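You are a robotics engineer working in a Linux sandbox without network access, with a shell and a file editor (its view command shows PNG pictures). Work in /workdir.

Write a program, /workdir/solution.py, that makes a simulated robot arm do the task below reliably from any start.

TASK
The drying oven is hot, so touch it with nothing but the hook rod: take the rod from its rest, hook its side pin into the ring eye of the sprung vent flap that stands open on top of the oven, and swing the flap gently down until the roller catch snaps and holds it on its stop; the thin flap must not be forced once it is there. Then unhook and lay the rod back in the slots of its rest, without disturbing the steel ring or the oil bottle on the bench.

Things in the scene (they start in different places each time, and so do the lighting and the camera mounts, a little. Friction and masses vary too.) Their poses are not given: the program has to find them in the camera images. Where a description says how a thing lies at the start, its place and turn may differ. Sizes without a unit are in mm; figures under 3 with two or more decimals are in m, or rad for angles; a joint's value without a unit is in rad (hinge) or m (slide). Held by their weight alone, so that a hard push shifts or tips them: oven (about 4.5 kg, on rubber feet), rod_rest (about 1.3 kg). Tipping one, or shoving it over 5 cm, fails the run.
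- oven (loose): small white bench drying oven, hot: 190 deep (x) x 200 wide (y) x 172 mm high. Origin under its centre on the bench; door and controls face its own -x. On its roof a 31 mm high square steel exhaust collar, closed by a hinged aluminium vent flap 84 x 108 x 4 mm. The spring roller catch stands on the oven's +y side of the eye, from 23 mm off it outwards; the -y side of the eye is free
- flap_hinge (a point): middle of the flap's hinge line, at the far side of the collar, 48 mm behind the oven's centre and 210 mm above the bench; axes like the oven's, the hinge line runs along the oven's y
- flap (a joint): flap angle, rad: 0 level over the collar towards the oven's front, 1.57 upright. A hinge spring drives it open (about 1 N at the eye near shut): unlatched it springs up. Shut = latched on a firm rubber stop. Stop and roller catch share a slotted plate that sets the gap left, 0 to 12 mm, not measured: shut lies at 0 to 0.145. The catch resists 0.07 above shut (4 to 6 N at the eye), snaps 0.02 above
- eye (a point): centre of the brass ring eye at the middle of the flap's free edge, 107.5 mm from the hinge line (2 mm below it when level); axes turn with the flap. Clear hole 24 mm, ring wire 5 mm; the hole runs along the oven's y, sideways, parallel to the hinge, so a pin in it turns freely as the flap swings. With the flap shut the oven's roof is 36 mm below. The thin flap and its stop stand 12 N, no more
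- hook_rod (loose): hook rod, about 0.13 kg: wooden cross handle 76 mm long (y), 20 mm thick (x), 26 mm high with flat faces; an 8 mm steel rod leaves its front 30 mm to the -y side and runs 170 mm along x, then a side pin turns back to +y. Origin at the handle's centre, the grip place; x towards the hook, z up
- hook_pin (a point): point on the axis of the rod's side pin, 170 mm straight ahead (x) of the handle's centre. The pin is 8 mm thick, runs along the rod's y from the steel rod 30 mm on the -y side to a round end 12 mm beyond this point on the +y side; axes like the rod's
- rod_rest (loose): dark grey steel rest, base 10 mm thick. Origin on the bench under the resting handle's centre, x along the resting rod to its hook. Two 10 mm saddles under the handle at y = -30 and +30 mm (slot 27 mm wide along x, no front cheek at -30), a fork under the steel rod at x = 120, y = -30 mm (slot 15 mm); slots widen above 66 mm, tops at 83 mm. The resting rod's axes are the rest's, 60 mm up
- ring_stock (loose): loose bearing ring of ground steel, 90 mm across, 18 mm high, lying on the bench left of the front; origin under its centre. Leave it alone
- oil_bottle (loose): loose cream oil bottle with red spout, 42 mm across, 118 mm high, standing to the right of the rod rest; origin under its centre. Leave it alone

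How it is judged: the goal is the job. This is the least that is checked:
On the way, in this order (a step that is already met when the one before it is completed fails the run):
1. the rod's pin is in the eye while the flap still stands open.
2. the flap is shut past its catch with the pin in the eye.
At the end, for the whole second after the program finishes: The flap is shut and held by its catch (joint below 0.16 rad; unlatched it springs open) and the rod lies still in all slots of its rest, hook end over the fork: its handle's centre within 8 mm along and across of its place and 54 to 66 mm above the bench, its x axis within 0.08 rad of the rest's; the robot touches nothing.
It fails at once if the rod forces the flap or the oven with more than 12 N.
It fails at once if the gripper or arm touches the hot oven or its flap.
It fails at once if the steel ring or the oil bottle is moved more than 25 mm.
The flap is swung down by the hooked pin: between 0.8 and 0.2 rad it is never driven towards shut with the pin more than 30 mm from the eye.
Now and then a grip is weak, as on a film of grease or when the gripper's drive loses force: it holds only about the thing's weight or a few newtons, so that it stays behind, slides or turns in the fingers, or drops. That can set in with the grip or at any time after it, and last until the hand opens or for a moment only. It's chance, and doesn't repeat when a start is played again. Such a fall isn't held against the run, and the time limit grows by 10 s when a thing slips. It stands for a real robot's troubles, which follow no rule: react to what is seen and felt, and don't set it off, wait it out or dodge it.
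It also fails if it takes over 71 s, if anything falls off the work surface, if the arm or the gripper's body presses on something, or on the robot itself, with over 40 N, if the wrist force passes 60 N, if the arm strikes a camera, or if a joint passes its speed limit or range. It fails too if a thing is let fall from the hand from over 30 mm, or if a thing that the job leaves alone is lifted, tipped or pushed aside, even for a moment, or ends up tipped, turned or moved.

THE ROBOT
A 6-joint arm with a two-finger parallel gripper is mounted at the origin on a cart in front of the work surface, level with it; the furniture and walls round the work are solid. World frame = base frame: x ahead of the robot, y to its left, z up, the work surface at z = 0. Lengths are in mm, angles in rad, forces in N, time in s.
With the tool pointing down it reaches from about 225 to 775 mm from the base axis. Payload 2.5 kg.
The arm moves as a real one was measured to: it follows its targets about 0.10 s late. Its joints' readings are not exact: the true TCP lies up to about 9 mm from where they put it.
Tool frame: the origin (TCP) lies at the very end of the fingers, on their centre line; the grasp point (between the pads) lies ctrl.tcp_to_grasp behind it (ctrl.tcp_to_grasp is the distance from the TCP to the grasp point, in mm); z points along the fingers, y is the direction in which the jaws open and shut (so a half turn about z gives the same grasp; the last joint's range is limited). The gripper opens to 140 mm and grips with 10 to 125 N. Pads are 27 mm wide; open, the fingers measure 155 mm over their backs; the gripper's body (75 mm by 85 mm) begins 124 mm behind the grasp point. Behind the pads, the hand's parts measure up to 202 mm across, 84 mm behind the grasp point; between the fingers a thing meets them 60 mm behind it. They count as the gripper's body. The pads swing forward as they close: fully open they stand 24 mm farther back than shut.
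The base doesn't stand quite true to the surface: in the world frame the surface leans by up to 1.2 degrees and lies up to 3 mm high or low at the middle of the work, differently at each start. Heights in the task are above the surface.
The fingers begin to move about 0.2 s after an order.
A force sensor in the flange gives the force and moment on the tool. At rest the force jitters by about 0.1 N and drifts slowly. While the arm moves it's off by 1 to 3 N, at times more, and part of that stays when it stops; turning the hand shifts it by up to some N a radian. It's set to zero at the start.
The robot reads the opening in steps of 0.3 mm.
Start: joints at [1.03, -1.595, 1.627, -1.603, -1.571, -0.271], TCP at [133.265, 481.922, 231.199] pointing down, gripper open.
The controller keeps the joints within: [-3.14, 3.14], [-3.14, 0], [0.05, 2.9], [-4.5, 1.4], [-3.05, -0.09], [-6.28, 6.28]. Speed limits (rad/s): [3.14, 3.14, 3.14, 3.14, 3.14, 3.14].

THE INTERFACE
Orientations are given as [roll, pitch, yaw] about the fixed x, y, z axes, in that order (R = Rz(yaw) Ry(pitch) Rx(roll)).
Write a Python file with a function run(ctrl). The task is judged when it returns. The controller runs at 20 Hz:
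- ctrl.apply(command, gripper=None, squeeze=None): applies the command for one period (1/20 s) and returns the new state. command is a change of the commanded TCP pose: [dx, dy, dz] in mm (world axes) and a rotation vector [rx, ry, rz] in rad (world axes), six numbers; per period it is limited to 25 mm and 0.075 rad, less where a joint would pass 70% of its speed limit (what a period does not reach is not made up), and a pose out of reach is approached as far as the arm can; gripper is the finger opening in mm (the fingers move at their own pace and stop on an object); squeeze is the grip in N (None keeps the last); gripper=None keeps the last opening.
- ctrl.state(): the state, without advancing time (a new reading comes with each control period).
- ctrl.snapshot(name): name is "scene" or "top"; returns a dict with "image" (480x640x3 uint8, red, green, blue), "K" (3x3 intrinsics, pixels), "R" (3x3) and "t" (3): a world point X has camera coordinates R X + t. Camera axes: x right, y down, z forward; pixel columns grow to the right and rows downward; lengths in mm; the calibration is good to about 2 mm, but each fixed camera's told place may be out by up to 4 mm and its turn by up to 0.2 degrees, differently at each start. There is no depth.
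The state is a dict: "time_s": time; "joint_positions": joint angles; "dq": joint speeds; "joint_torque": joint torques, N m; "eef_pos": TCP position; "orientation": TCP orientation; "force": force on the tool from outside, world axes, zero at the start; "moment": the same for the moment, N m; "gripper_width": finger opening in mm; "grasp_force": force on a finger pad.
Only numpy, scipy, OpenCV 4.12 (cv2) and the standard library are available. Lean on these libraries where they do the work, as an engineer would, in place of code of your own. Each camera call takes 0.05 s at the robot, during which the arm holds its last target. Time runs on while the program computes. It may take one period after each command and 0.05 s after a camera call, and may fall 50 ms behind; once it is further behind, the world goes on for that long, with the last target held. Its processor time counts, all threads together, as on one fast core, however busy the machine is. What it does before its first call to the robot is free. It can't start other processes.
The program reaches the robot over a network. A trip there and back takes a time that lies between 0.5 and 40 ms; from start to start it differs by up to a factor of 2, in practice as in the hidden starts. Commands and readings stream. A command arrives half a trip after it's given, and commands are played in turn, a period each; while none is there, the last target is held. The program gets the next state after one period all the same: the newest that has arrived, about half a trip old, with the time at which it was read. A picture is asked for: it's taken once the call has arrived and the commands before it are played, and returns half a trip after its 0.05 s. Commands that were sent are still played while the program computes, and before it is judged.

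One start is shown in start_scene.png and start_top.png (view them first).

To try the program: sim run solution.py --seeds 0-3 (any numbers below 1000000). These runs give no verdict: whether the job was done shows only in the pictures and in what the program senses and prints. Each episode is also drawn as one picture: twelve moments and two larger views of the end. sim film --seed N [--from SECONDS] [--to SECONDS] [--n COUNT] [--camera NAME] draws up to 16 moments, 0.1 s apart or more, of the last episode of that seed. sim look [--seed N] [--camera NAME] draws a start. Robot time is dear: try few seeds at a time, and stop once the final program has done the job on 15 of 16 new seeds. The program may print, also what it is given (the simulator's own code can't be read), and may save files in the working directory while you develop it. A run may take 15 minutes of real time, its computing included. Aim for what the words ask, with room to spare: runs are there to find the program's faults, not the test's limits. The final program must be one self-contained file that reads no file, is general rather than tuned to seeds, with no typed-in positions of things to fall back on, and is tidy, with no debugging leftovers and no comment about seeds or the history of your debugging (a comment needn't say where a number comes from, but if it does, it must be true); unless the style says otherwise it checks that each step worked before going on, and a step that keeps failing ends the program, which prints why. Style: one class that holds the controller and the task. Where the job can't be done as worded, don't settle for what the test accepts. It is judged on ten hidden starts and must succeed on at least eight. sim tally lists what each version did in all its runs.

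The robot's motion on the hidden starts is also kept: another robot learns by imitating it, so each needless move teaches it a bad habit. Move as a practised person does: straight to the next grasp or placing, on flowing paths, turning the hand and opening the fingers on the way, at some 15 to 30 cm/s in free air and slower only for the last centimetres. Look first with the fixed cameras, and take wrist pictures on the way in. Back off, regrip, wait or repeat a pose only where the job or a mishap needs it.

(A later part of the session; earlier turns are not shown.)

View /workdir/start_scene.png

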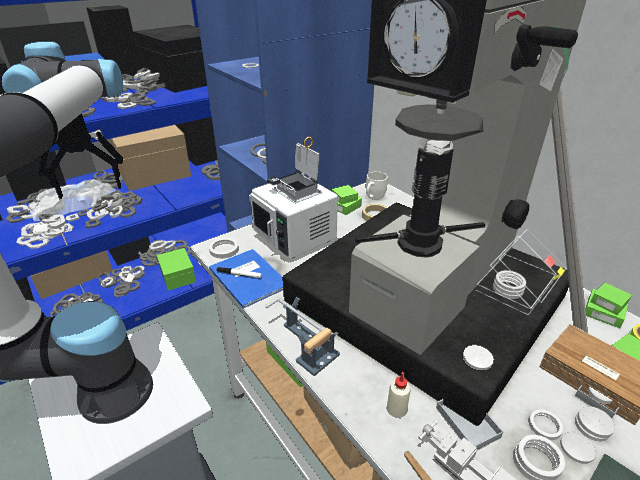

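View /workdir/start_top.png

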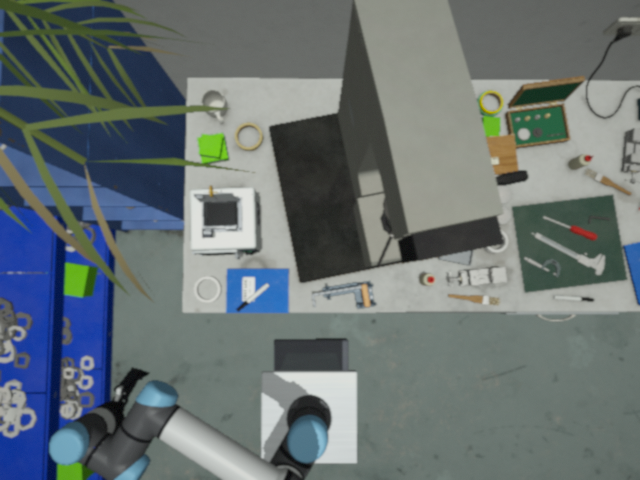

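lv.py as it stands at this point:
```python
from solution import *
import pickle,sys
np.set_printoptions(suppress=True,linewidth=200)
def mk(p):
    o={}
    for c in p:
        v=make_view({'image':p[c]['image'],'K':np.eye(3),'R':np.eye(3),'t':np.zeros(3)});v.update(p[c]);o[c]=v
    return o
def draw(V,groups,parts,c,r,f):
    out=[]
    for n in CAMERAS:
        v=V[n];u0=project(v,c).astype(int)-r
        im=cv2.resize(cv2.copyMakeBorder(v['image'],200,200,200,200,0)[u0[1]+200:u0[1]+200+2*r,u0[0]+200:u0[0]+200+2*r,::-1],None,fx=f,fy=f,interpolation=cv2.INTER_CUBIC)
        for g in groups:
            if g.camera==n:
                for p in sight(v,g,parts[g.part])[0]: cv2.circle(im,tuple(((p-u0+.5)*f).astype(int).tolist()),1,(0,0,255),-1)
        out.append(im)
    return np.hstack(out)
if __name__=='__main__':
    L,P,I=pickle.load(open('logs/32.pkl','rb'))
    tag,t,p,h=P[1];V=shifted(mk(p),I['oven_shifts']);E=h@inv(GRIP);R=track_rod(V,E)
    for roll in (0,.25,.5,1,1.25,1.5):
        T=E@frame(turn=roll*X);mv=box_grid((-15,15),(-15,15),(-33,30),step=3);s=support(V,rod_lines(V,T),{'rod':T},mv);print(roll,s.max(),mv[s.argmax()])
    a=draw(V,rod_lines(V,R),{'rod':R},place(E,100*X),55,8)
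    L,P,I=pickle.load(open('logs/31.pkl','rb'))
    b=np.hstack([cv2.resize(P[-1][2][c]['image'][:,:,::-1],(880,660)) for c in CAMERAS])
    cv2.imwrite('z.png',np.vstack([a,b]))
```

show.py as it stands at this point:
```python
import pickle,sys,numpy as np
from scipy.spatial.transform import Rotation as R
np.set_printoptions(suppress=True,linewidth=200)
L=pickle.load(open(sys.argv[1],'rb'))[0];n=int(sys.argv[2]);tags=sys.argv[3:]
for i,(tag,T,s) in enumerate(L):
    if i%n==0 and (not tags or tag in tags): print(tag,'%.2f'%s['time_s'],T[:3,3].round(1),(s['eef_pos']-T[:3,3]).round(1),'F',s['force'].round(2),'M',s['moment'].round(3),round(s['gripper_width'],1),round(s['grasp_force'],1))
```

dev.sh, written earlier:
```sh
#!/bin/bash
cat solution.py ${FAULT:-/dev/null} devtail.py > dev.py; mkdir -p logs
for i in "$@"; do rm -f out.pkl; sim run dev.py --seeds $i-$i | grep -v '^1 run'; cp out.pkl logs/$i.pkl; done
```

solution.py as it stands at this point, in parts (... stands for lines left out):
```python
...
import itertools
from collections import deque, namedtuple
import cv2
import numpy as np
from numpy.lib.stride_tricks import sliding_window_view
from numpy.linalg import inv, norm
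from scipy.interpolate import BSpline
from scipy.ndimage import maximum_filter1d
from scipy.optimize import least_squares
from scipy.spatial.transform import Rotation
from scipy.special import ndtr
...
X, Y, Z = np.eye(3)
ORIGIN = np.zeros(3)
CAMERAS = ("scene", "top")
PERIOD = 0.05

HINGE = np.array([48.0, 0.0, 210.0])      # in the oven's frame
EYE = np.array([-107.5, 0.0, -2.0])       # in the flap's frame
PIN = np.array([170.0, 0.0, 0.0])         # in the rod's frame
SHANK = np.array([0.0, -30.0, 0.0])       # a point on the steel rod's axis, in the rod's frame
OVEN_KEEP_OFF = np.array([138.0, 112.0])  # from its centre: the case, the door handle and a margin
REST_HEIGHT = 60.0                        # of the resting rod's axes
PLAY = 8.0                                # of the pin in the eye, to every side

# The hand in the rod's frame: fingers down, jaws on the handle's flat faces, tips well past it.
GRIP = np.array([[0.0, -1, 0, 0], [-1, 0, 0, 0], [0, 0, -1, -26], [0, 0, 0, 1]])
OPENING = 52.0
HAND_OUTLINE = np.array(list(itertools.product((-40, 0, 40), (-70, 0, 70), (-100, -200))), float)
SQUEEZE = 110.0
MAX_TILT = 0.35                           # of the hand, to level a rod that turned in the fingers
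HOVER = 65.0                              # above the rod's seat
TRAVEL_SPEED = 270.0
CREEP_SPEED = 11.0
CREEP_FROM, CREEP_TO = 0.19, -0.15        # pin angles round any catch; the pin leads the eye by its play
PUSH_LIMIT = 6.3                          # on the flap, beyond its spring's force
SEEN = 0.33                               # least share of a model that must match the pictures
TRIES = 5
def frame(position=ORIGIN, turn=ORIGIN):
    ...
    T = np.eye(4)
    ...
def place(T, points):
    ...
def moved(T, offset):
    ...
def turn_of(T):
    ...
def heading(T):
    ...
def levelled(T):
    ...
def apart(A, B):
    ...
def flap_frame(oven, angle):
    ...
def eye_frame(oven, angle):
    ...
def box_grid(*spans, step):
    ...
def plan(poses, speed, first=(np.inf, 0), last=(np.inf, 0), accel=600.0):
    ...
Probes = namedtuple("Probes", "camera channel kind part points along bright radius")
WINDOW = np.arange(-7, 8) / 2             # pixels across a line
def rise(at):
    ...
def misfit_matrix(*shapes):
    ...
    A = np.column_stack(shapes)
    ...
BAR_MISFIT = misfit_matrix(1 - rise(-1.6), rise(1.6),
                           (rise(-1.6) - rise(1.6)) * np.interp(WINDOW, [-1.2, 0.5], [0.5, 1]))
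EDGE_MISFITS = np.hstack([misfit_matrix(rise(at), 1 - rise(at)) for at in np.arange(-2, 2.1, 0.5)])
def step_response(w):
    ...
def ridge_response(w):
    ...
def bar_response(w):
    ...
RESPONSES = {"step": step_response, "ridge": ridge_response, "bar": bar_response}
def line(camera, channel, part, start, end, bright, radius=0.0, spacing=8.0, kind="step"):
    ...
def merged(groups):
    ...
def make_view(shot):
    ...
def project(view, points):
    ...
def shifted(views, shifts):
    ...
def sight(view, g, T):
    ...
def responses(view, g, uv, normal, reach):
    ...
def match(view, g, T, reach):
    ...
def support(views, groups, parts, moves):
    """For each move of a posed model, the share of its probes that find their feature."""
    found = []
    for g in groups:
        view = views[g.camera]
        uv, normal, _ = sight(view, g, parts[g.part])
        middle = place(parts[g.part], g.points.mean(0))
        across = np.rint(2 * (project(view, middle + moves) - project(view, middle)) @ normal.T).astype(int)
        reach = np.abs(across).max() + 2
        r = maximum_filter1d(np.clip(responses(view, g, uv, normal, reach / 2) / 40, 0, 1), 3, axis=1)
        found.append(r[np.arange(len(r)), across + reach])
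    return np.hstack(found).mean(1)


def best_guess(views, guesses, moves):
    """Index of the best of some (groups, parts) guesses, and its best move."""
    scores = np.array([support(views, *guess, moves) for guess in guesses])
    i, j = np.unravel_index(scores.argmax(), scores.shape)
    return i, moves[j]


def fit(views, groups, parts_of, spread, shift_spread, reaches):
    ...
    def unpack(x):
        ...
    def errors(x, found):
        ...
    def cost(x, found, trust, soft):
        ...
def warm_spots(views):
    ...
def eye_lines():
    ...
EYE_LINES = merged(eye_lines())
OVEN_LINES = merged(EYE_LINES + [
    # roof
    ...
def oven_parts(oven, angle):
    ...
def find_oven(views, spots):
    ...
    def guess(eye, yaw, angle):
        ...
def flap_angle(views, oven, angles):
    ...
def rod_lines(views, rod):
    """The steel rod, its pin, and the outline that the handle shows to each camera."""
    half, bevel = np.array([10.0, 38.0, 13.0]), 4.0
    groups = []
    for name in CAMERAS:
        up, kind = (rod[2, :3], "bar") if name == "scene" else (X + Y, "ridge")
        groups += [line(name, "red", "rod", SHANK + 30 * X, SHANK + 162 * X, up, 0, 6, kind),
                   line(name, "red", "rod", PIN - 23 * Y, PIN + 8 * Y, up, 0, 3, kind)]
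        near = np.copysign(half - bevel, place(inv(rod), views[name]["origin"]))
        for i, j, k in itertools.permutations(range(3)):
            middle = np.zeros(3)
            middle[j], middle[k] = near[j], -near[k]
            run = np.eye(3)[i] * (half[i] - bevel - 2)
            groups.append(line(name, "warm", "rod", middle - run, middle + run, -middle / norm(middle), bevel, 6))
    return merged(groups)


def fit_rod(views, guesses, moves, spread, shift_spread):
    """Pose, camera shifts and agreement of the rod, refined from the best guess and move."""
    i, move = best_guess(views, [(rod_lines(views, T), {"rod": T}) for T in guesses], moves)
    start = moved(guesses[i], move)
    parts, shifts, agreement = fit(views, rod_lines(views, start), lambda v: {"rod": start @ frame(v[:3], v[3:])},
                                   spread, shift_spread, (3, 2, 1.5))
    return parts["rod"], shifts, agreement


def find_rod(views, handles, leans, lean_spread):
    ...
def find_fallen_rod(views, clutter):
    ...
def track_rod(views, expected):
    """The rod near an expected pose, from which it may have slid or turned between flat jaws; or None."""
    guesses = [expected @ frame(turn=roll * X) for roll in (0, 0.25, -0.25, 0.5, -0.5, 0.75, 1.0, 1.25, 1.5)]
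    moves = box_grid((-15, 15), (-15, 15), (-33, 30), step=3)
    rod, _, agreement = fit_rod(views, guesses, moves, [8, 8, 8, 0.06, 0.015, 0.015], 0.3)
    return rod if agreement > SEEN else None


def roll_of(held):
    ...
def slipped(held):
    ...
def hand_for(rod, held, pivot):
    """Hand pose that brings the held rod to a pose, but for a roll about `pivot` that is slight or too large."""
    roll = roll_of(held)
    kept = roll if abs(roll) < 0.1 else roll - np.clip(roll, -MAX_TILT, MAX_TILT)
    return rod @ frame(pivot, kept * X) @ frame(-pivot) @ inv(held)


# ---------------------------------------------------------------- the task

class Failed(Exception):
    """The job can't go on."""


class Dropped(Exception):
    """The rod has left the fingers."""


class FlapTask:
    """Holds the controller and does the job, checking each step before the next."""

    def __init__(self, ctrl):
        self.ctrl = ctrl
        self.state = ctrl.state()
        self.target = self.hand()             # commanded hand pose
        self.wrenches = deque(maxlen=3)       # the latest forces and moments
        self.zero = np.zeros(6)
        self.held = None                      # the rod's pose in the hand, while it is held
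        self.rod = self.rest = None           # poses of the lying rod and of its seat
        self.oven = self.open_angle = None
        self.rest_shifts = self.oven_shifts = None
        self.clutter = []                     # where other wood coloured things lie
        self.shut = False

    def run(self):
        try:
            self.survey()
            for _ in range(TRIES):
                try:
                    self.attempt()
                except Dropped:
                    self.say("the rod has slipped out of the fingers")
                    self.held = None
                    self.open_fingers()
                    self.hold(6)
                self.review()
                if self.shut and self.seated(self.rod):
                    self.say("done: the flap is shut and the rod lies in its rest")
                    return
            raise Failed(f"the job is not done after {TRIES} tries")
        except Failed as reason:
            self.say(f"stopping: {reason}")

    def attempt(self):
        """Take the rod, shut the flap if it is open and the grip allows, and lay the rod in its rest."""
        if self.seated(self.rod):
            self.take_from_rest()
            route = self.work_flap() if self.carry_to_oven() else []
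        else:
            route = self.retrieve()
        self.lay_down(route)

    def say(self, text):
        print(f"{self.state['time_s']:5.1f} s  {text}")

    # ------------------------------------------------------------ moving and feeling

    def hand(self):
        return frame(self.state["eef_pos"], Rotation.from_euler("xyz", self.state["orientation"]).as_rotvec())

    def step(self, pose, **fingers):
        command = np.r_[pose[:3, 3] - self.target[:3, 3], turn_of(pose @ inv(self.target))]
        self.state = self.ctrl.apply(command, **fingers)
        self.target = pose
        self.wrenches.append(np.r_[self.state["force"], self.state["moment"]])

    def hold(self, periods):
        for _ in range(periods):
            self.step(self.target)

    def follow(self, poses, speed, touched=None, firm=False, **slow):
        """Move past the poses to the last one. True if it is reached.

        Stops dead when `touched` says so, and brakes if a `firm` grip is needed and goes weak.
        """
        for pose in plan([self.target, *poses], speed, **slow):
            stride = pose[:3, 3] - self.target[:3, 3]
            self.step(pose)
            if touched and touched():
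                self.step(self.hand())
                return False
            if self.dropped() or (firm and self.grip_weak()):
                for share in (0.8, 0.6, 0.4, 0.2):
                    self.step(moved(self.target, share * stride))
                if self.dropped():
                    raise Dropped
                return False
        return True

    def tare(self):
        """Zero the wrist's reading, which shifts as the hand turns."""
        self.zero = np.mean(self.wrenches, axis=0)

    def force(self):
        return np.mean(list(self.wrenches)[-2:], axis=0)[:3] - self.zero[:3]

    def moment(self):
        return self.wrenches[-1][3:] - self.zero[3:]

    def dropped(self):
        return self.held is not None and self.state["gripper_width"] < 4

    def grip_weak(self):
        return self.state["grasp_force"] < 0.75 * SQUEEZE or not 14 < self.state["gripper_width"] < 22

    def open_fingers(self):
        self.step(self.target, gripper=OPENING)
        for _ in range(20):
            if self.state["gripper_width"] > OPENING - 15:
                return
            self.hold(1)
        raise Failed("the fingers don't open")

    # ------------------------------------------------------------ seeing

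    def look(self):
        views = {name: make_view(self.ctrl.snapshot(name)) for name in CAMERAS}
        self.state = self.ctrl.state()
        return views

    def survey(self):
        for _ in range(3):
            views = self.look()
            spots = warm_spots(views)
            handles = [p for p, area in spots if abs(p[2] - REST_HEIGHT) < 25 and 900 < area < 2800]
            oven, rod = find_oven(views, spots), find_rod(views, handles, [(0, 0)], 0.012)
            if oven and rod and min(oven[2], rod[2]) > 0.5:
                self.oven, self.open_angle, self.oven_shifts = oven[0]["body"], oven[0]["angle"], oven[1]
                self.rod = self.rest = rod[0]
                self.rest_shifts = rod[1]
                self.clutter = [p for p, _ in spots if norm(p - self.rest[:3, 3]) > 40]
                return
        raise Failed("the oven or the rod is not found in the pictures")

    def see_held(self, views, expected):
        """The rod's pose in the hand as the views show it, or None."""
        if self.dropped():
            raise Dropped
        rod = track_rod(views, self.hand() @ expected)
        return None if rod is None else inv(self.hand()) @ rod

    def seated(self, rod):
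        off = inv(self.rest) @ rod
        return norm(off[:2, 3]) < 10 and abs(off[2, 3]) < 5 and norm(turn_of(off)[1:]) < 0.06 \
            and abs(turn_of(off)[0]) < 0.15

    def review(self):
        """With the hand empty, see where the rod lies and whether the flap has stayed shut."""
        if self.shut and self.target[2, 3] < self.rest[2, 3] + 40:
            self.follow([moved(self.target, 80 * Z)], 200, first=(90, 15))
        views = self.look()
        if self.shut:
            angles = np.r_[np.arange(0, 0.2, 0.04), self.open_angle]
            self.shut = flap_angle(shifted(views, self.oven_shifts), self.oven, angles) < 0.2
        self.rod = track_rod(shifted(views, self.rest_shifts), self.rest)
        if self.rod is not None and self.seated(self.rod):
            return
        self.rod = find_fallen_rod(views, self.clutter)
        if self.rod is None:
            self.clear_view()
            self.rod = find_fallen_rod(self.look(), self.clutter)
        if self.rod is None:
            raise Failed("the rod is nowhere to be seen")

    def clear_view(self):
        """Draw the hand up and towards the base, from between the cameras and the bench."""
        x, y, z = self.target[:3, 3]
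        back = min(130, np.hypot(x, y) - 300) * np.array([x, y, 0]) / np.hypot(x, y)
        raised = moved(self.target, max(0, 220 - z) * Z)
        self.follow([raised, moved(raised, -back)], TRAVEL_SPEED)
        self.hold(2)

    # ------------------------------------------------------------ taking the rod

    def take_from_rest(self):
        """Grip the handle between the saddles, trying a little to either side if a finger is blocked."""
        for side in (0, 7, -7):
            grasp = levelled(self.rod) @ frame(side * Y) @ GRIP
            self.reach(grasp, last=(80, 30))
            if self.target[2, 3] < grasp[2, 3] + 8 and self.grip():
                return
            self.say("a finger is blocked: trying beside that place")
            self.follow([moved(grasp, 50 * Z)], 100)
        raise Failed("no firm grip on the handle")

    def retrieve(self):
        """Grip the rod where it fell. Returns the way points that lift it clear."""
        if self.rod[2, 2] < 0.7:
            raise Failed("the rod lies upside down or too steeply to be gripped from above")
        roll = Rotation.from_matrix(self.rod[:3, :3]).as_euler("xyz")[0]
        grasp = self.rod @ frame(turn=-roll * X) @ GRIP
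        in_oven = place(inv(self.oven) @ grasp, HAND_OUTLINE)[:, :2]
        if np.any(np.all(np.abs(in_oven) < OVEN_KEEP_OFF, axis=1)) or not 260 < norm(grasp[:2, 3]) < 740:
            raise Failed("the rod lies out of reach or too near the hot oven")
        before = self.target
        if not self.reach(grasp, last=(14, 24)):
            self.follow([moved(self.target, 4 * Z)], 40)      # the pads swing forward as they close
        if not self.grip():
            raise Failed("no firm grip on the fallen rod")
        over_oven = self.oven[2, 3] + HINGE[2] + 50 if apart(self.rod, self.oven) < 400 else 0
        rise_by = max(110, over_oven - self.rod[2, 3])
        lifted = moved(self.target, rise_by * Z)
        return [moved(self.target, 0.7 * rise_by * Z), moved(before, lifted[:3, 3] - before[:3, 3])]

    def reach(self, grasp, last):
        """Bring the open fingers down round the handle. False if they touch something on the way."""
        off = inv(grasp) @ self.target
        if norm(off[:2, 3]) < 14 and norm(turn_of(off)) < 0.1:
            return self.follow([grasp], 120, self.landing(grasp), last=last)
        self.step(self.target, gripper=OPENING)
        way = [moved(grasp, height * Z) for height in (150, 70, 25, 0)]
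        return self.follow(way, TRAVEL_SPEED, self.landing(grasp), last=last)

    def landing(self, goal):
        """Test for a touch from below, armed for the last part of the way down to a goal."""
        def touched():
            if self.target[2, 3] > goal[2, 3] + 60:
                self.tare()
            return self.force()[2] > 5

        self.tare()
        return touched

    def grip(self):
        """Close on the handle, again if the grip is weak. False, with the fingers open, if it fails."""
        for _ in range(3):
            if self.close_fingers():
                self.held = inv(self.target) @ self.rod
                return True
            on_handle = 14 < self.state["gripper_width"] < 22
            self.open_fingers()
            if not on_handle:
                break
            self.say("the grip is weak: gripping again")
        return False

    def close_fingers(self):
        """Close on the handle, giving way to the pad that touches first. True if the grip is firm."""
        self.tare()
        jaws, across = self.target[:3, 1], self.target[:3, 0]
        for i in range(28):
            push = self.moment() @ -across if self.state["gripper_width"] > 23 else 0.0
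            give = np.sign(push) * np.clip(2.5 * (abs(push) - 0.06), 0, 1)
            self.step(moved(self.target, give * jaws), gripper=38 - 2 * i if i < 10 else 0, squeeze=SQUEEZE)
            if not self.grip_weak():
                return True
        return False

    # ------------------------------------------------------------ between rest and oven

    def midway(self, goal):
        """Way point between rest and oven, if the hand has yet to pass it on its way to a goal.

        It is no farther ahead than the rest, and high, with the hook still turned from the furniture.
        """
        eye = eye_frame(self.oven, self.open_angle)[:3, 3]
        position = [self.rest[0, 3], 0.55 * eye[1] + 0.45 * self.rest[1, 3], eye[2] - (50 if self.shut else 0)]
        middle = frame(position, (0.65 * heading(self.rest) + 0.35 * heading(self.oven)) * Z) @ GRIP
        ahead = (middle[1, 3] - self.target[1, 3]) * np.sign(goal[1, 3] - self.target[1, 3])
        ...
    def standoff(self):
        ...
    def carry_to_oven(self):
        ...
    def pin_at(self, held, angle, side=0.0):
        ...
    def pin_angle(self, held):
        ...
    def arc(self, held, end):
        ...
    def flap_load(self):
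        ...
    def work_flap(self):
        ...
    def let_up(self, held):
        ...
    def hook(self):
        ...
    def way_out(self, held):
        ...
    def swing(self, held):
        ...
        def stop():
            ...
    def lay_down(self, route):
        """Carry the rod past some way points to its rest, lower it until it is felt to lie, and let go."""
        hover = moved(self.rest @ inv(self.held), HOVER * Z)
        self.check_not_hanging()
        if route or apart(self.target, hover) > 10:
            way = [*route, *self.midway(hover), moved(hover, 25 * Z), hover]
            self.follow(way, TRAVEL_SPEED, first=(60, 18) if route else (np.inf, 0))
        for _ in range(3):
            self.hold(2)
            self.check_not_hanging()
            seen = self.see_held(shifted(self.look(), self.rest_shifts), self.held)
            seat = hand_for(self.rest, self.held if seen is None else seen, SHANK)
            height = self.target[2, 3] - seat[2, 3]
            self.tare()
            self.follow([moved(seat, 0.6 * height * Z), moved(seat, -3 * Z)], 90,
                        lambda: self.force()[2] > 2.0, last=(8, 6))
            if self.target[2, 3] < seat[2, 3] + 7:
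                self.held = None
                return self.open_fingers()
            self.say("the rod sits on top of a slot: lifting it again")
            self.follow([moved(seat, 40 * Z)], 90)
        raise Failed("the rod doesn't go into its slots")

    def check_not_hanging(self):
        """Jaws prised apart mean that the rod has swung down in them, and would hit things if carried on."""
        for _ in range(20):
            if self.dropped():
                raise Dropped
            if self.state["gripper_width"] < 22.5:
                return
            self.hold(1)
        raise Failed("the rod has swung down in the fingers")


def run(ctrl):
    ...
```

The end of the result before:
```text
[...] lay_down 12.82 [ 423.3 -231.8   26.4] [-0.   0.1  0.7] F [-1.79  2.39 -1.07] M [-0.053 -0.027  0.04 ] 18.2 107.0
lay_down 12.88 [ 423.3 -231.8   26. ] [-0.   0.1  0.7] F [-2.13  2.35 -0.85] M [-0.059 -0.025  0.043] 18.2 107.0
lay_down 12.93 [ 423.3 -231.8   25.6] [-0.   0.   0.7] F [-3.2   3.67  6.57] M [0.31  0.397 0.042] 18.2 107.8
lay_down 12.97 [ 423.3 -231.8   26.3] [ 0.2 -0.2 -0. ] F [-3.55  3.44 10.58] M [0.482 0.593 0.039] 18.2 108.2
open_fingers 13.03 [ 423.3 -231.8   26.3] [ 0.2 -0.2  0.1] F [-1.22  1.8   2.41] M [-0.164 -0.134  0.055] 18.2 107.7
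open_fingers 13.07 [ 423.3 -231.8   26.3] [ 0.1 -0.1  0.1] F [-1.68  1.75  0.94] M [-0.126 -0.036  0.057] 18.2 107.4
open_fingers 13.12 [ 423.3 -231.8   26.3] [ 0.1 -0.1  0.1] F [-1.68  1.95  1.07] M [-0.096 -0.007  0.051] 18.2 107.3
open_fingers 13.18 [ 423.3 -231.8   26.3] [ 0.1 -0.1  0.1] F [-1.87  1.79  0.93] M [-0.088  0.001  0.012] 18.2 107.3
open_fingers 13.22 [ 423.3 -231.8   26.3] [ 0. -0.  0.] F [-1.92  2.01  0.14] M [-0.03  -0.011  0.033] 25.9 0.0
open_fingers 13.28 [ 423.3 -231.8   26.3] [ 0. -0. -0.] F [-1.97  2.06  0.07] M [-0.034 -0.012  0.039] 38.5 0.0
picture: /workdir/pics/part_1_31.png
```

```bash
cd /workdir; python3 - <<'E'
s=open('solution.py').read()
def rep(a,b):
    global s
    assert s.count(a)==1,a
    s=s.replace(a,b)
def block(a,b,new):
    global s
    i=s.index(a);j=s.index(b,i);s=s[:i]+new+s[j:]
block('    def close_fingers(','    # ------------------------------------------------------------ between','''    def close_fingers(self):
        """Close on the handle, centring the hand on it once a pad touches. True if the grip is firm."""
        self.tare()
        across, jaws = self.target[:3, 0], self.target[:3, 1]
        off_centre = None
        for i in range(28):
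            push, slack = -self.moment() @ across, self.state["gripper_width"] - HANDLE_SIZE[0]
            if off_centre is None and abs(push) > 0.1:
                off_centre = np.copysign(slack / 2, push) if slack > 1 else 0.0
            give = np.clip(off_centre or 0.0, -1.5, 1.5)
            if give:
                off_centre -= give
            self.step(moved(self.target, give * jaws), gripper=40 - 2 * i if i < 11 else 0, squeeze=SQUEEZE)
            if not self.grip_weak():
                return True
        return False

''')
rep('half, bevel = np.array([10.0, 38.0, 13.0]), 4.0','half, bevel = HANDLE_SIZE / 2, 4.0')
rep('OVEN_KEEP_OFF =','HANDLE_SIZE = np.array([20.0, 76.0, 26.0])\nOVEN_KEEP_OFF =')
rep('PIN - 23 * Y, PIN + 8 * Y, up, 0, 3, kind','PIN - 23 * Y, PIN + 8 * Y, up, 0, 1.6, kind')
block('def best_guess(','def fit(','''def best_guess(views, guesses, moves, handicap=0.0):
    """Index of the best of some (groups, parts) guesses, and its best move."""
    scores = np.array([support(views, *guess, moves) for guess in guesses]) - handicap
    i, j = np.unravel_index(scores.argmax(), scores.shape)
    return i, moves[j]


''')
rep('def fit_rod(views, guesses, moves, spread, shift_spread):','def fit_rod(views, guesses, moves, spread, shift_spread, handicap=0.0):')
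rep('for T in guesses], moves)','for T in guesses], moves, handicap)')
block('    guesses = [expected @','    return rod if agreement','''    rolls = np.array([-0.5, -0.25, 0, 0.25, 0.5, 0.75, 1.0, 1.25, 1.5])
    guesses = [expected @ frame(turn=roll * X) for roll in rolls]
    moves = box_grid((-18, 18), (-18, 18), (-33, 24), step=3)
    # With the handle mostly hidden, a turn about the steel rod looks much alike: prefer the lesser change.
    handicap = 0.05 * np.abs(rolls)[:, None] + 0.001 * norm(moves, axis=1)
    rod, _, agreement = fit_rod(views, guesses, moves, [8, 8, 8, 0.06, 0.015, 0.015], 0.3, handicap)
''')
block('''        for _ in range(3):
            self.hold(2)
            self.check_not_hanging()''','''        raise Failed("the rod doesn't go''','''        slot = self.rest
        for _ in range(4):
            self.hold(2)
            self.check_not_hanging()
            seen = self.see_held(shifted(self.look(), self.rest_shifts), self.held)
            seat = hand_for(slot, self.held if seen is None else seen, SHANK)
            if self.lower(seat):
                self.held = None
                self.open_fingers()
                return
            self.say("the rod has caught on the side of a slot: lifting it again")
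            sideways = self.force() * [1, 1, 0]
            slot = moved(slot, 4 * sideways / max(norm(sideways), 1.5))
            self.follow([moved(seat, 35 * Z)], 90)
''')
rep('''    def check_not_hanging(''','''    def lower(self, seat):
        """Lower the hand to a pose or until the rod is borne. False if it is stopped well above it."""
        def height():
            return self.hand()[2, 3] - seat[2, 3]

        self.tare()
        self.follow([moved(seat, 0.65 * height() * Z), moved(seat, -3 * Z)], 90,
                    lambda: self.force()[2] > (2 if height() < 5 else 4), last=(8, 6))
        return height() < 7

    def check_not_hanging(''')
open('solution.py','w').write(s)
E
cat > t5.py <<'E'
from lv import *
import glob,time,solution
for f in sorted(glob.glob('logs/*.pkl')):
    L,P,I=pickle.load(open(f,'rb'))
    for tag,t,p,h in P[1:]:
        if tag not in('hook','lay_down','work_flap'): continue
        V=shifted(mk(p),I['rest_shifts' if tag=='lay_down' else 'oven_shifts']);E=h@inv(GRIP)
        rolls=np.array([-0.5,-0.25,0,.25,.5,.75,1,1.25,1.5]);mv=box_grid((-18,18),(-18,18),(-33,24),step=3)
        sc=np.array([(support(V,rod_lines(V,E@frame(turn=r*X)),{'rod':E@frame(turn=r*X)},mv)-.001*norm(mv,axis=1)).max()-.05*abs(r) for r in rolls])
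        t0=time.process_time();R=track_rod(V,E);D=inv(E)@R
        print(f,tag,(place(D,PIN)-PIN).round(1),turn_of(D).round(3),'margins',(sc[2]-sc[[1,3]].max()).round(2),(sc[2]-sc[[0,4,5,6,7,8]].max()).round(2),round(time.process_time()-t0,2))
E
python3 t5.py
cat > f_low.py <<'E'

_c=FlapTask.carry_to_oven
def _carry(s):
    if hasattr(s,'ft'): return _c(s)
    s.ft=1;g=frame([405,40,50],1.25*Z)@GRIP
    s.follow([moved(s.target,50*Z),moved(s.target,120*Z),moved(g,130*Z),moved(g,40*Z),g],200)
    s.step(s.target,gripper=40);s.hold(8);s.follow([moved(g,150*Z)],200);s.step(s.target,gripper=0);s.hold(12);raise Dropped
FlapTask.carry_to_oven=_carry
E
FAULT=f_low.py ./dev.sh 33; ./dev.sh 32
```

```text
logs/1.pkl hook [-1.3  5.6 -1.7] [0.004 0.015 0.006] margins 0.09 0.07 0.06
logs/1.pkl hook [-1.8  5.8 -2.7] [-0.004  0.017  0.003] margins 0.05 0.1 0.06
logs/1.pkl work_flap [-2.   5.2 -3.6] [-0.039  0.013  0.001] margins 0.02 0.09 0.06
logs/1.pkl lay_down [5.8 2.1 1.2] [ 0.023 -0.004  0.008] margins 0.04 0.17 0.07
logs/20.pkl hook [-2.6 -7.  -5.5] [-0.015  0.02  -0.005] margins 0.06 0.1 0.06
logs/20.pkl hook [-3.  -5.4 -7. ] [-0.004  0.026 -0.006] margins 0.01 0.05 0.06
logs/20.pkl work_flap [-4.9 -6.9 -6.3] [-0.022  0.025 -0.002] margins 0.04 0.07 0.06
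logs/20.pkl lay_down [-0.6  1.2 -1.8] [0.001 0.011 0.001] margins 0.06 0.17 0.07
logs/21.pkl hook [ 1.1 10.1  1.6] [-0.001  0.014  0.001] margins 0.04 0.04 0.06
logs/21.pkl hook [1.2 9.8 0.9] [-0.013  0.014  0.   ] margins 0.02 0.08 0.07
logs/21.pkl work_flap [2.9 8.3 3.9] [-0.019 -0.015 -0.006] margins 0.02 0.06 0.06
logs/21.pkl lay_down [7.7 2.6 2.2] [ 0.022 -0.006  0.01 ] margins 0.02 0.14 0.07
logs/22.pkl hook [-1.7  1.4 -2.2] [0.001 0.016 0.002] margins 0.06 0.1 0.06
logs/22.pkl hook [-1.5  1.2 -3.4] [-0.007  0.016 -0.002] margins 0.07 0.1 0.06
logs/22.pkl work_flap [-4.3  0.2 -1.8] [-0.016  0.017  0.005] margins 0.06 0.12 0.06
logs/22.pkl lay_down [4.6 2.1 1. ] [ 0.017 -0.004  0.011] margins 0.03 0.14 0.06
logs/23.pkl hook [-0.4  2.9 -3.2] [-0.025  0.017 -0.004] margins 0.06 0.14 0.06
logs/23.pkl hook [-0.4  2.2 -3.7] [-0.036  0.013 -0.005] margins 0.07 0.12 0.06
logs/23.pkl work_flap [ -4.1   2.9 -16.3] [-0.455  0.006  0.   ] margins 0.02 -0.0 0.06
logs/23.pkl lay_down [ 5.6  1.7 -0.2] [ 0.001 -0.004  0.011] margins 0.04 0.16 0.06
logs/24.pkl hook [-3.1  8.7 -1.6] [-0.011  0.011  0.005] margins 0.04 0.08 0.06
logs/24.pkl hook [-4.9  8.2 -2. ] [-0.008  0.011  0.004] margins 0.03 0.09 0.06
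logs/24.pkl work_flap [-5.7  7.7 -2.7] [-0.031  0.011  0.007] margins 0.02 0.08 0.06
logs/24.pkl lay_down [7.8 2.6 2.2] [-0.007 -0.007  0.012] margins 0.04 0.13 0.06
logs/25.pkl hook [-2.3 -2.6 -4.3] [-0.006  0.021  0.002] margins 0.06 0.13 0.06
logs/25.pkl hook [-3.1 -2.  -5.6] [-0.016  0.021  0.002] margins 0.03 0.06 0.06
logs/25.pkl work_flap [-4.9 -3.3 -4.5] [-0.037  0.016  0.001] margins 0.05 0.08 0.06
logs/25.pkl lay_down [ 2.6  1.2 -0.3] [0.013 0.003 0.008] margins 0.03 0.16 0.06
logs/26.pkl hook [-2.8  4.  -5.7] [ 0.005  0.017 -0.003] margins 0.05 0.12 0.06
logs/26.pkl hook [-2.9  4.9 -6.7] [-0.012  0.016  0.   ] margins 0.07 0.09 0.06
logs/26.pkl work_flap [-5.7  4.2 -5.5] [-0.009  0.018  0.006] margins 0.03 0.09 0.06
logs/26.pkl lay_down [8.1 1.7 0.6] [ 0.025 -0.     0.008] margins 0.01 0.14 0.07
logs/27.pkl lay_down [4.3 2.1 1.2] [ 0.013 -0.002  0.007] margins 0.04 0.12 0.07
logs/27.pkl hook [ 0.7  3.3 -8.1] [-0.     0.012  0.001] margins 0.08 0.1 0.07
logs/27.pkl hook [-0.4  2.9 -8.6] [0.007 0.017 0.002] margins 0.05 0.06 0.07
logs/27.pkl work_flap [ 1.5 -0.9 -1.1] [ 0.    -0.03  -0.006] margins 0.03 0.04 0.07
logs/27.pkl lay_down [ 4.   1.5 -2.3] [ 0.048 -0.003  0.006] margins 0.03 0.11 0.07
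logs/3.pkl hook [-1.4  0.5 -7. ] [-0.026  0.01   0.002] margins 0.06 0.13 0.07
logs/3.pkl hook [-2.3  0.1 -9.1] [-0.05   0.015 -0.004] margins 0.02 0.05 0.07
logs/3.pkl work_flap [ -2.    0.6 -10.6] [-0.016  0.014 -0.003] margins 0.03 0.06 0.07
logs/3.pkl work_flap [-4.3 -0.7 -9.1] [-0.006  0.014  0.006] margins 0.03 0.05 0.07
logs/3.pkl lay_down [ 2.4  2.1 -2.2] [0.006 0.    0.011] margins 0.07 0.13 0.07
logs/32.pkl hook [-0.8 10.7  1.5] [-0.027  0.014  0.002] margins 0.03 0.06 0.07
logs/32.pkl lay_down [9.6 1.6 1.2] [ 0.003 -0.006  0.009] margins 0.05 0.17 0.07
logs/32.pkl hook [-0.7 10.2 -1.8] [ 0.006  0.008 -0.   ] margins 0.07 0.08 0.07
logs/32.pkl lay_down [ 9.   1.8 -1.4] [ 0.039 -0.008  0.008] margins 0.02 0.14 0.07
logs/32.pkl hook [-0.7 10.2 -0.4] [-0.021  0.013  0.001] margins 0.04 0.1 0.06
logs/32.pkl lay_down [ 8.7  1.4 -0. ] [ 0.014 -0.008  0.007] margins 0.06 0.17 0.07
logs/32.pkl hook [-0.7 10.2 -0. ] [-0.024  0.014  0.001] margins 0.03 0.08 0.07
logs/32.pkl lay_down [8.8 1.6 0.3] [ 0.013 -0.007  0.007] margins 0.06 0.17 0.06
logs/32.pkl lay_down [ 9.4  1.2 -0.8] [ 0.009 -0.004  0.006] margins 0.06 0.14 0.06
logs/32.pkl lay_down [ 9.6  1.2 -1.2] [ 0.001 -0.004  0.007] margins 0.05 0.13 0.06
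logs/32.pkl lay_down [ 8.7  0.8 -0. ] [ 0.024 -0.006  0.004] margins 0.04 0.12 0.06
seed 33: stopped at 14.57 s: the force at the wrist passed 60 N (14.57 s, 0.49 s of it while the program computed)
  peaks (forces smoothed over 0.04 s; joint_speed as a share of its limit): {'wrist_N': 61.12, 'joint_speed': 0.31}
  printed:
     10.9 s  the rod has slipped out of the fingers
     13.0 s  seat off [349.3 -40.4 -44.6] [ 0.026  0.11  -0.458] ag 0.80
    ['WEAK 8.89 _carry F0 w25.9', 'ok 10.94 open_fingers F0 w0.0']
seed 33 drawn, picture: /workdir/pics/film_34_33.png
seed 32: ran (21.28 s, 0.49 s of it while the program computed)
  peaks (forces smoothed over 0.04 s; joint_speed as a share of its limit): {'wrist_N': 10.27, 'joint_speed': 0.48}
  printed:
      8.6 s  held pin [-0.9 10.8  1.9] roll -0.02 ag 0.72
     10.4 s  held pin [-2.1 10.8  1.3] roll -0.01 ag 0.59
     17.2 s  held pin [9.6 1.8 1.6] roll 0.01 ag 0.50
     19.9 s  seat off [0.5 0.4 0.3] [ 0.008 -0.003  0.003] ag 0.62
     19.9 s  seat off [0.5 0.4 0.3] [ 0.008 -0.003  0.003] ag 0.62
     19.9 s  done: the flap is shut and the rod lies in its rest
    []
seed 32 drawn, picture: /workdir/pics/film_35_32.png
```

```bash
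cd /workdir; python3 show.py logs/33.pkl 1 | tail -25; ls -la logs/33.pkl
```

View /workdir/pics/film_34_33.png

```text
reach 13.33 [301.4  29.7 217.6] [-2.3 -0.2  2.1] F [ 2.54 -0.44  0.6 ] M [-0.039  0.037  0.024] 51.9 0.0
reach 13.38 [304.1  29.9 215.3] [-3.8 -0.3  3.4] F [ 1.97 -0.58  0.27] M [-0.037  0.053  0.02 ] 51.9 0.0
reach 13.43 [308.1  30.2 212. ] [-5.9 -0.5  5.2] F [ 1.6  -0.45  0.83] M [-0.037  0.077  0.013] 51.9 0.0
reach 13.48 [313.3  30.6 207.6] [-8.  -0.7  7.1] F [ 1.79 -0.18  0.58] M [-0.035  0.087  0.019] 51.9 0.0
reach 13.53 [319.5  31.  202.2] [-10.1  -0.9   9.1] F [ 1.8  -0.44  0.03] M [-0.033  0.07   0.02 ] 51.9 0.0
reach 13.58 [326.7  31.6 195.7] [-12.2  -1.1  11.1] F [ 1.17 -0.99  0.79] M [-0.012  0.079  0.011] 51.9 0.0
reach 13.63 [335.   32.2 188.2] [-14.2  -1.3  13.2] F [ 1.3  -0.23  0.41] M [0.001 0.071 0.015] 51.9 0.0
reach 13.68 [344.1  32.9 179.6] [-15.9  -1.5  15.3] F [ 1.25 -0.11  0.5 ] M [0.022 0.061 0.018] 51.9 0.0
reach 13.73 [353.5  33.6 170.3] [-17.   -1.6  17. ] F [ 1.51 -0.33  0.56] M [0.043 0.025 0.011] 51.9 0.0
reach 13.78 [362.8  34.2 160.5] [-17.4  -1.6  18.2] F [ 2.13 -0.42 -0.03] M [ 0.069 -0.012  0.014] 51.9 0.0
reach 13.83 [371.7  34.9 150.4] [-17.1  -1.6  19.1] F [ 2.69  0.18 -0.02] M [ 0.111 -0.062  0.019] 51.9 0.0
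reach 13.88 [380.1  35.5 139.9] [-16.4  -1.5  19.9] F [2.1  0.22 0.19] M [ 0.131 -0.081  0.006] 51.9 0.0
reach 13.93 [387.7  36.1 128.8] [-15.2  -1.4  20.8] F [ 2.38  0.64 -0.37] M [ 0.153 -0.107  0.017] 51.9 0.0
reach 13.98 [394.   36.5 116.9] [-13.3  -1.2  22. ] F [3.1  0.14 0.02] M [ 0.176 -0.135  0.019] 51.9 0.0
reach 14.03 [398.1  36.8 104.3] [-10.1  -0.9  23.3] F [3.31 0.42 0.61] M [ 0.204 -0.198  0.029] 51.9 0.0
reach 14.08 [400.   37.   91.1] [-6.2 -0.6 24.5] F [3.16 1.23 0.31] M [ 0.224 -0.231  0.038] 51.9 0.0
reach 14.13 [400.3  37.   77.7] [-2.8 -0.3 25.2] F [3.43 1.04 0.22] M [ 0.233 -0.242  0.034] 51.9 0.0
reach 14.18 [400.3  37.   64.8] [-0.8 -0.1 25. ] F [ 3.26  0.62 -0.22] M [ 0.224 -0.167  0.021] 51.9 0.0
reach 14.23 [400.3  37.   52.8] [-0.1  0.  23.8] F [ 3.66  0.62 -0.33] M [ 0.216 -0.117  0.024] 51.9 0.0
reach 14.28 [400.3  37.   42.2] [ 0.1  0.  21.8] F [ 2.67 -0.62 -1.06] M [ 0.211 -0.095  0.018] 51.9 0.0
reach 14.33 [400.3  37.   33.2] [ 0.1  0.  19.2] F [ 2.81  0.53 -1.3 ] M [ 0.213 -0.084  0.015] 51.9 0.0
reach 14.38 [400.3  37.   25.6] [-0.   0.  16.4] F [ 3.35  0.58 -0.72] M [ 0.207 -0.086  0.016] 51.9 0.0
reach 14.43 [400.3  37.   19.6] [-0.1  0.  13.6] F [ 2.91 -0.12 -1.07] M [ 0.214 -0.076  0.017] 51.9 0.0
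reach 14.48 [400.3  37.   15. ] [-0.2  0.  10.7] F [ 2.46  0.02 -0.87] M [ 0.21  -0.084  0.018] 51.9 0.0
reach 14.53 [400.3  37.   12. ] [-0.2  0.   7.8] F [ 1.2  -0.48  3.33] M [ 0.307  0.106 -0.013] 51.9 3.2
-rw-r--r-- 1 agent agent 5709451 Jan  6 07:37 logs/33.pkl
```

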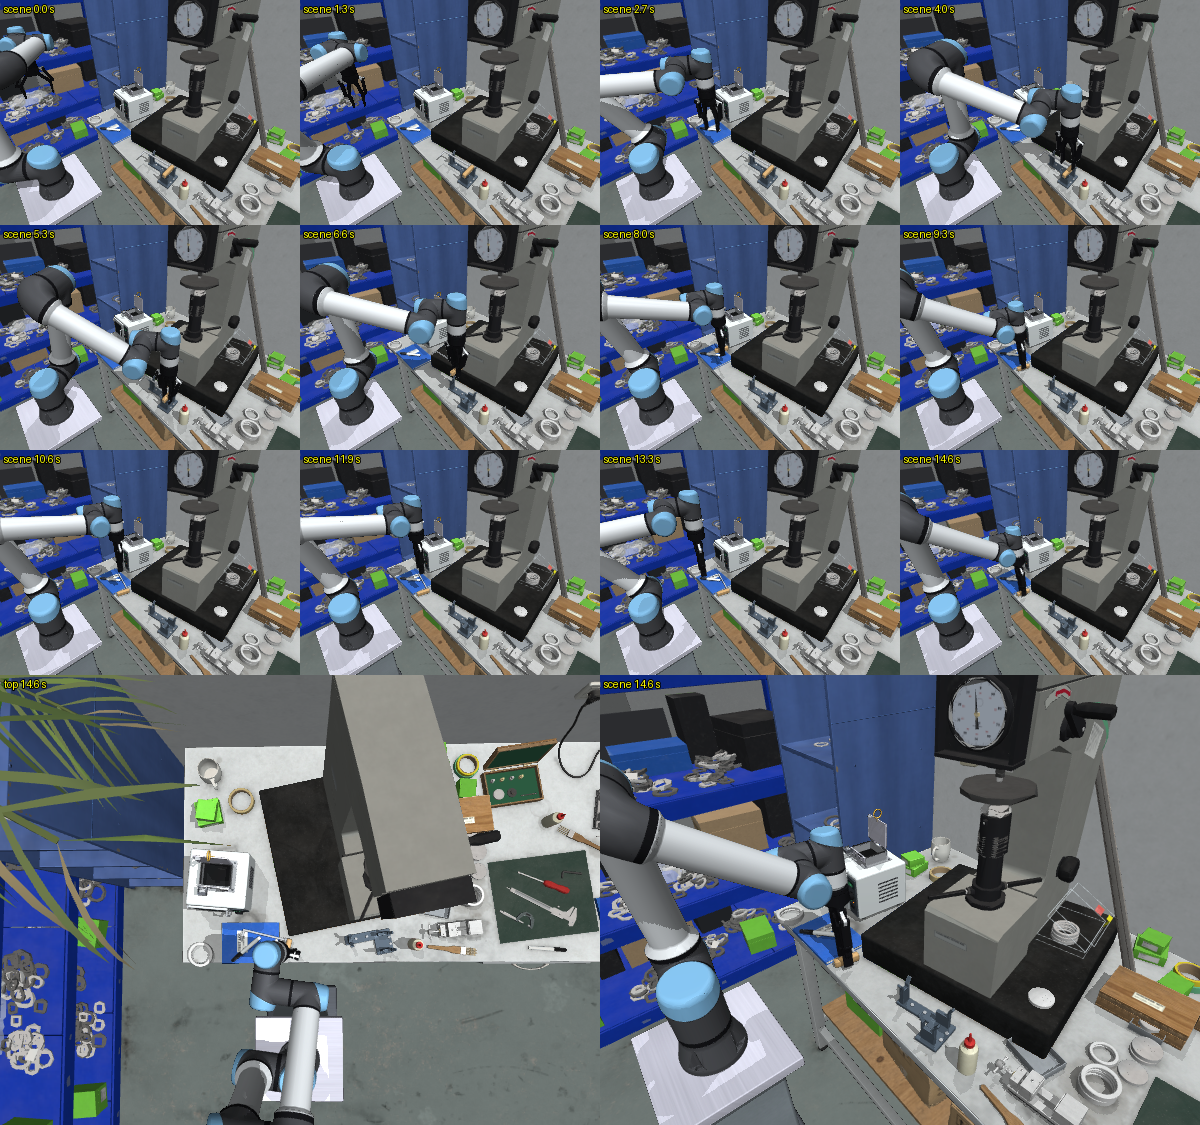

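```bash
cd /workdir; python3 - <<'E'
s=open('solution.py').read()
def rep(a,b):
    global s
    assert s.count(a)==1,a
    s=s.replace(a,b)
rep('last=(14, 24)','last=(12, 52)')
rep('last=(80, 30)','last=(75, 40)')
rep('''    """For each move of a posed model, the share of its probes that find their feature."""''','''    """For each move of a posed model, how well its probes find their features; lines seen end-on count less."""''')
rep('''        found.append(r[np.arange(len(r)), across + reach])''','''        ray = (middle - view["origin"]) / norm(middle - view["origin"])
        broadside = np.sqrt(1 - (g.along @ parts[g.part][:3, :3].T @ ray) ** 2)
        found.append(broadside * r[np.arange(len(r)), across + reach])''')
rep('0.05 * np.abs(rolls)','0.07 * np.abs(rolls)')
rep('''        if not self.reach(grasp, last=(12, 52)):
''','''        if not self.reach(grasp, last=(12, 52)):              # slowly: things may lie under the fingers
''')
rep('return self.force()[2] > 5','return self.force()[2] > 4')
open('solution.py','w').write(s)
E
sed -i 's/-.05\*abs/-.07*abs/' t5.py; python3 t5.py | awk '{print $1,$2,$(NF-2),$(NF-1)}' | sort -k4 -n | head -14
cat > t6.py <<'E'
from lv import *
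import glob
items=[(f,mk(pickle.load(open(f,'rb'))[1][0][2])) for f in glob.glob('logs/*.pkl')]+[(f,{c:make_view(v) for c,v in pickle.load(open(f,'rb')).items()}) for f in glob.glob('data/*.pkl')]
o=[]
for f,V in items:
    sp=warm_spots(V);rod=find_rod(V,[p for p,a in sp if abs(p[2]-60)<25 and 900<a<2800],[(0,0)],.012)[0]
    g=box_grid((-250,-50),(-80,80),(45,45),step=2);uv=project(V['top'],place(rod,g)).round().astype(int);im=V['top']['image'].astype(int)[uv[:,1],uv[:,0]]
    m=im[:,0]-im[:,1]>80;o.append((g[m].mean(0).round().tolist(),f))
for x in sorted(o)[::-1][:8]: print(x)
E
python3 t6.py; FAULT=f_low.py ./dev.sh 33
```

```text
logs/27.pkl work_flap -0.0 -0.0
logs/21.pkl work_flap 0.0 0.02
logs/27.pkl hook 0.01 0.02
logs/3.pkl work_flap -0.0 0.02
logs/1.pkl work_flap 0.03 0.03
logs/20.pkl hook 0.0 0.03
logs/20.pkl work_flap 0.02 0.04
logs/25.pkl hook 0.01 0.04
logs/25.pkl work_flap 0.02 0.04
logs/32.pkl work_flap 0.02 0.04
logs/21.pkl hook 0.01 0.05
logs/22.pkl hook 0.04 0.05
logs/23.pkl work_flap 0.02 0.05
logs/24.pkl work_flap 0.01 0.05
([-81.0, 9.0, 45.0], 'logs/23.pkl')
([-82.0, -16.0, 45.0], 'logs/3.pkl')
([-82.0, -16.0, 45.0], 'data/d3.pkl')
([-84.0, 23.0, 45.0], 'logs/31.pkl')
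([-87.0, 27.0, 45.0], 'data/d4.pkl')
([-87.0, 22.0, 45.0], 'logs/24.pkl')
([-88.0, -38.0, 45.0], 'data/d6.pkl')
([-90.0, -10.0, 45.0], 'logs/27.pkl')
seed 33: stopped at 21.54 s: the force at the wrist passed 60 N (21.54 s, 0.58 s of it while the program computed)
  peaks (forces smoothed over 0.04 s; joint_speed as a share of its limit): {'wrist_N': 60.05, 'joint_speed': 0.33}
  printed:
     11.1 s  the rod has slipped out of the fingers
     13.2 s  seat off [349.4 -40.2 -44.4] [ 0.029  0.11  -0.463] ag 0.80
     20.6 s  held pin [  8.9  -4.2 -20.5] roll -0.00 ag 0.41
    ['WEAK 9.06 _carry F0 w25.9', 'ok 11.11 open_fingers F0 w0.0']
seed 33 drawn, picture: /workdir/pics/film_36_33.png
```

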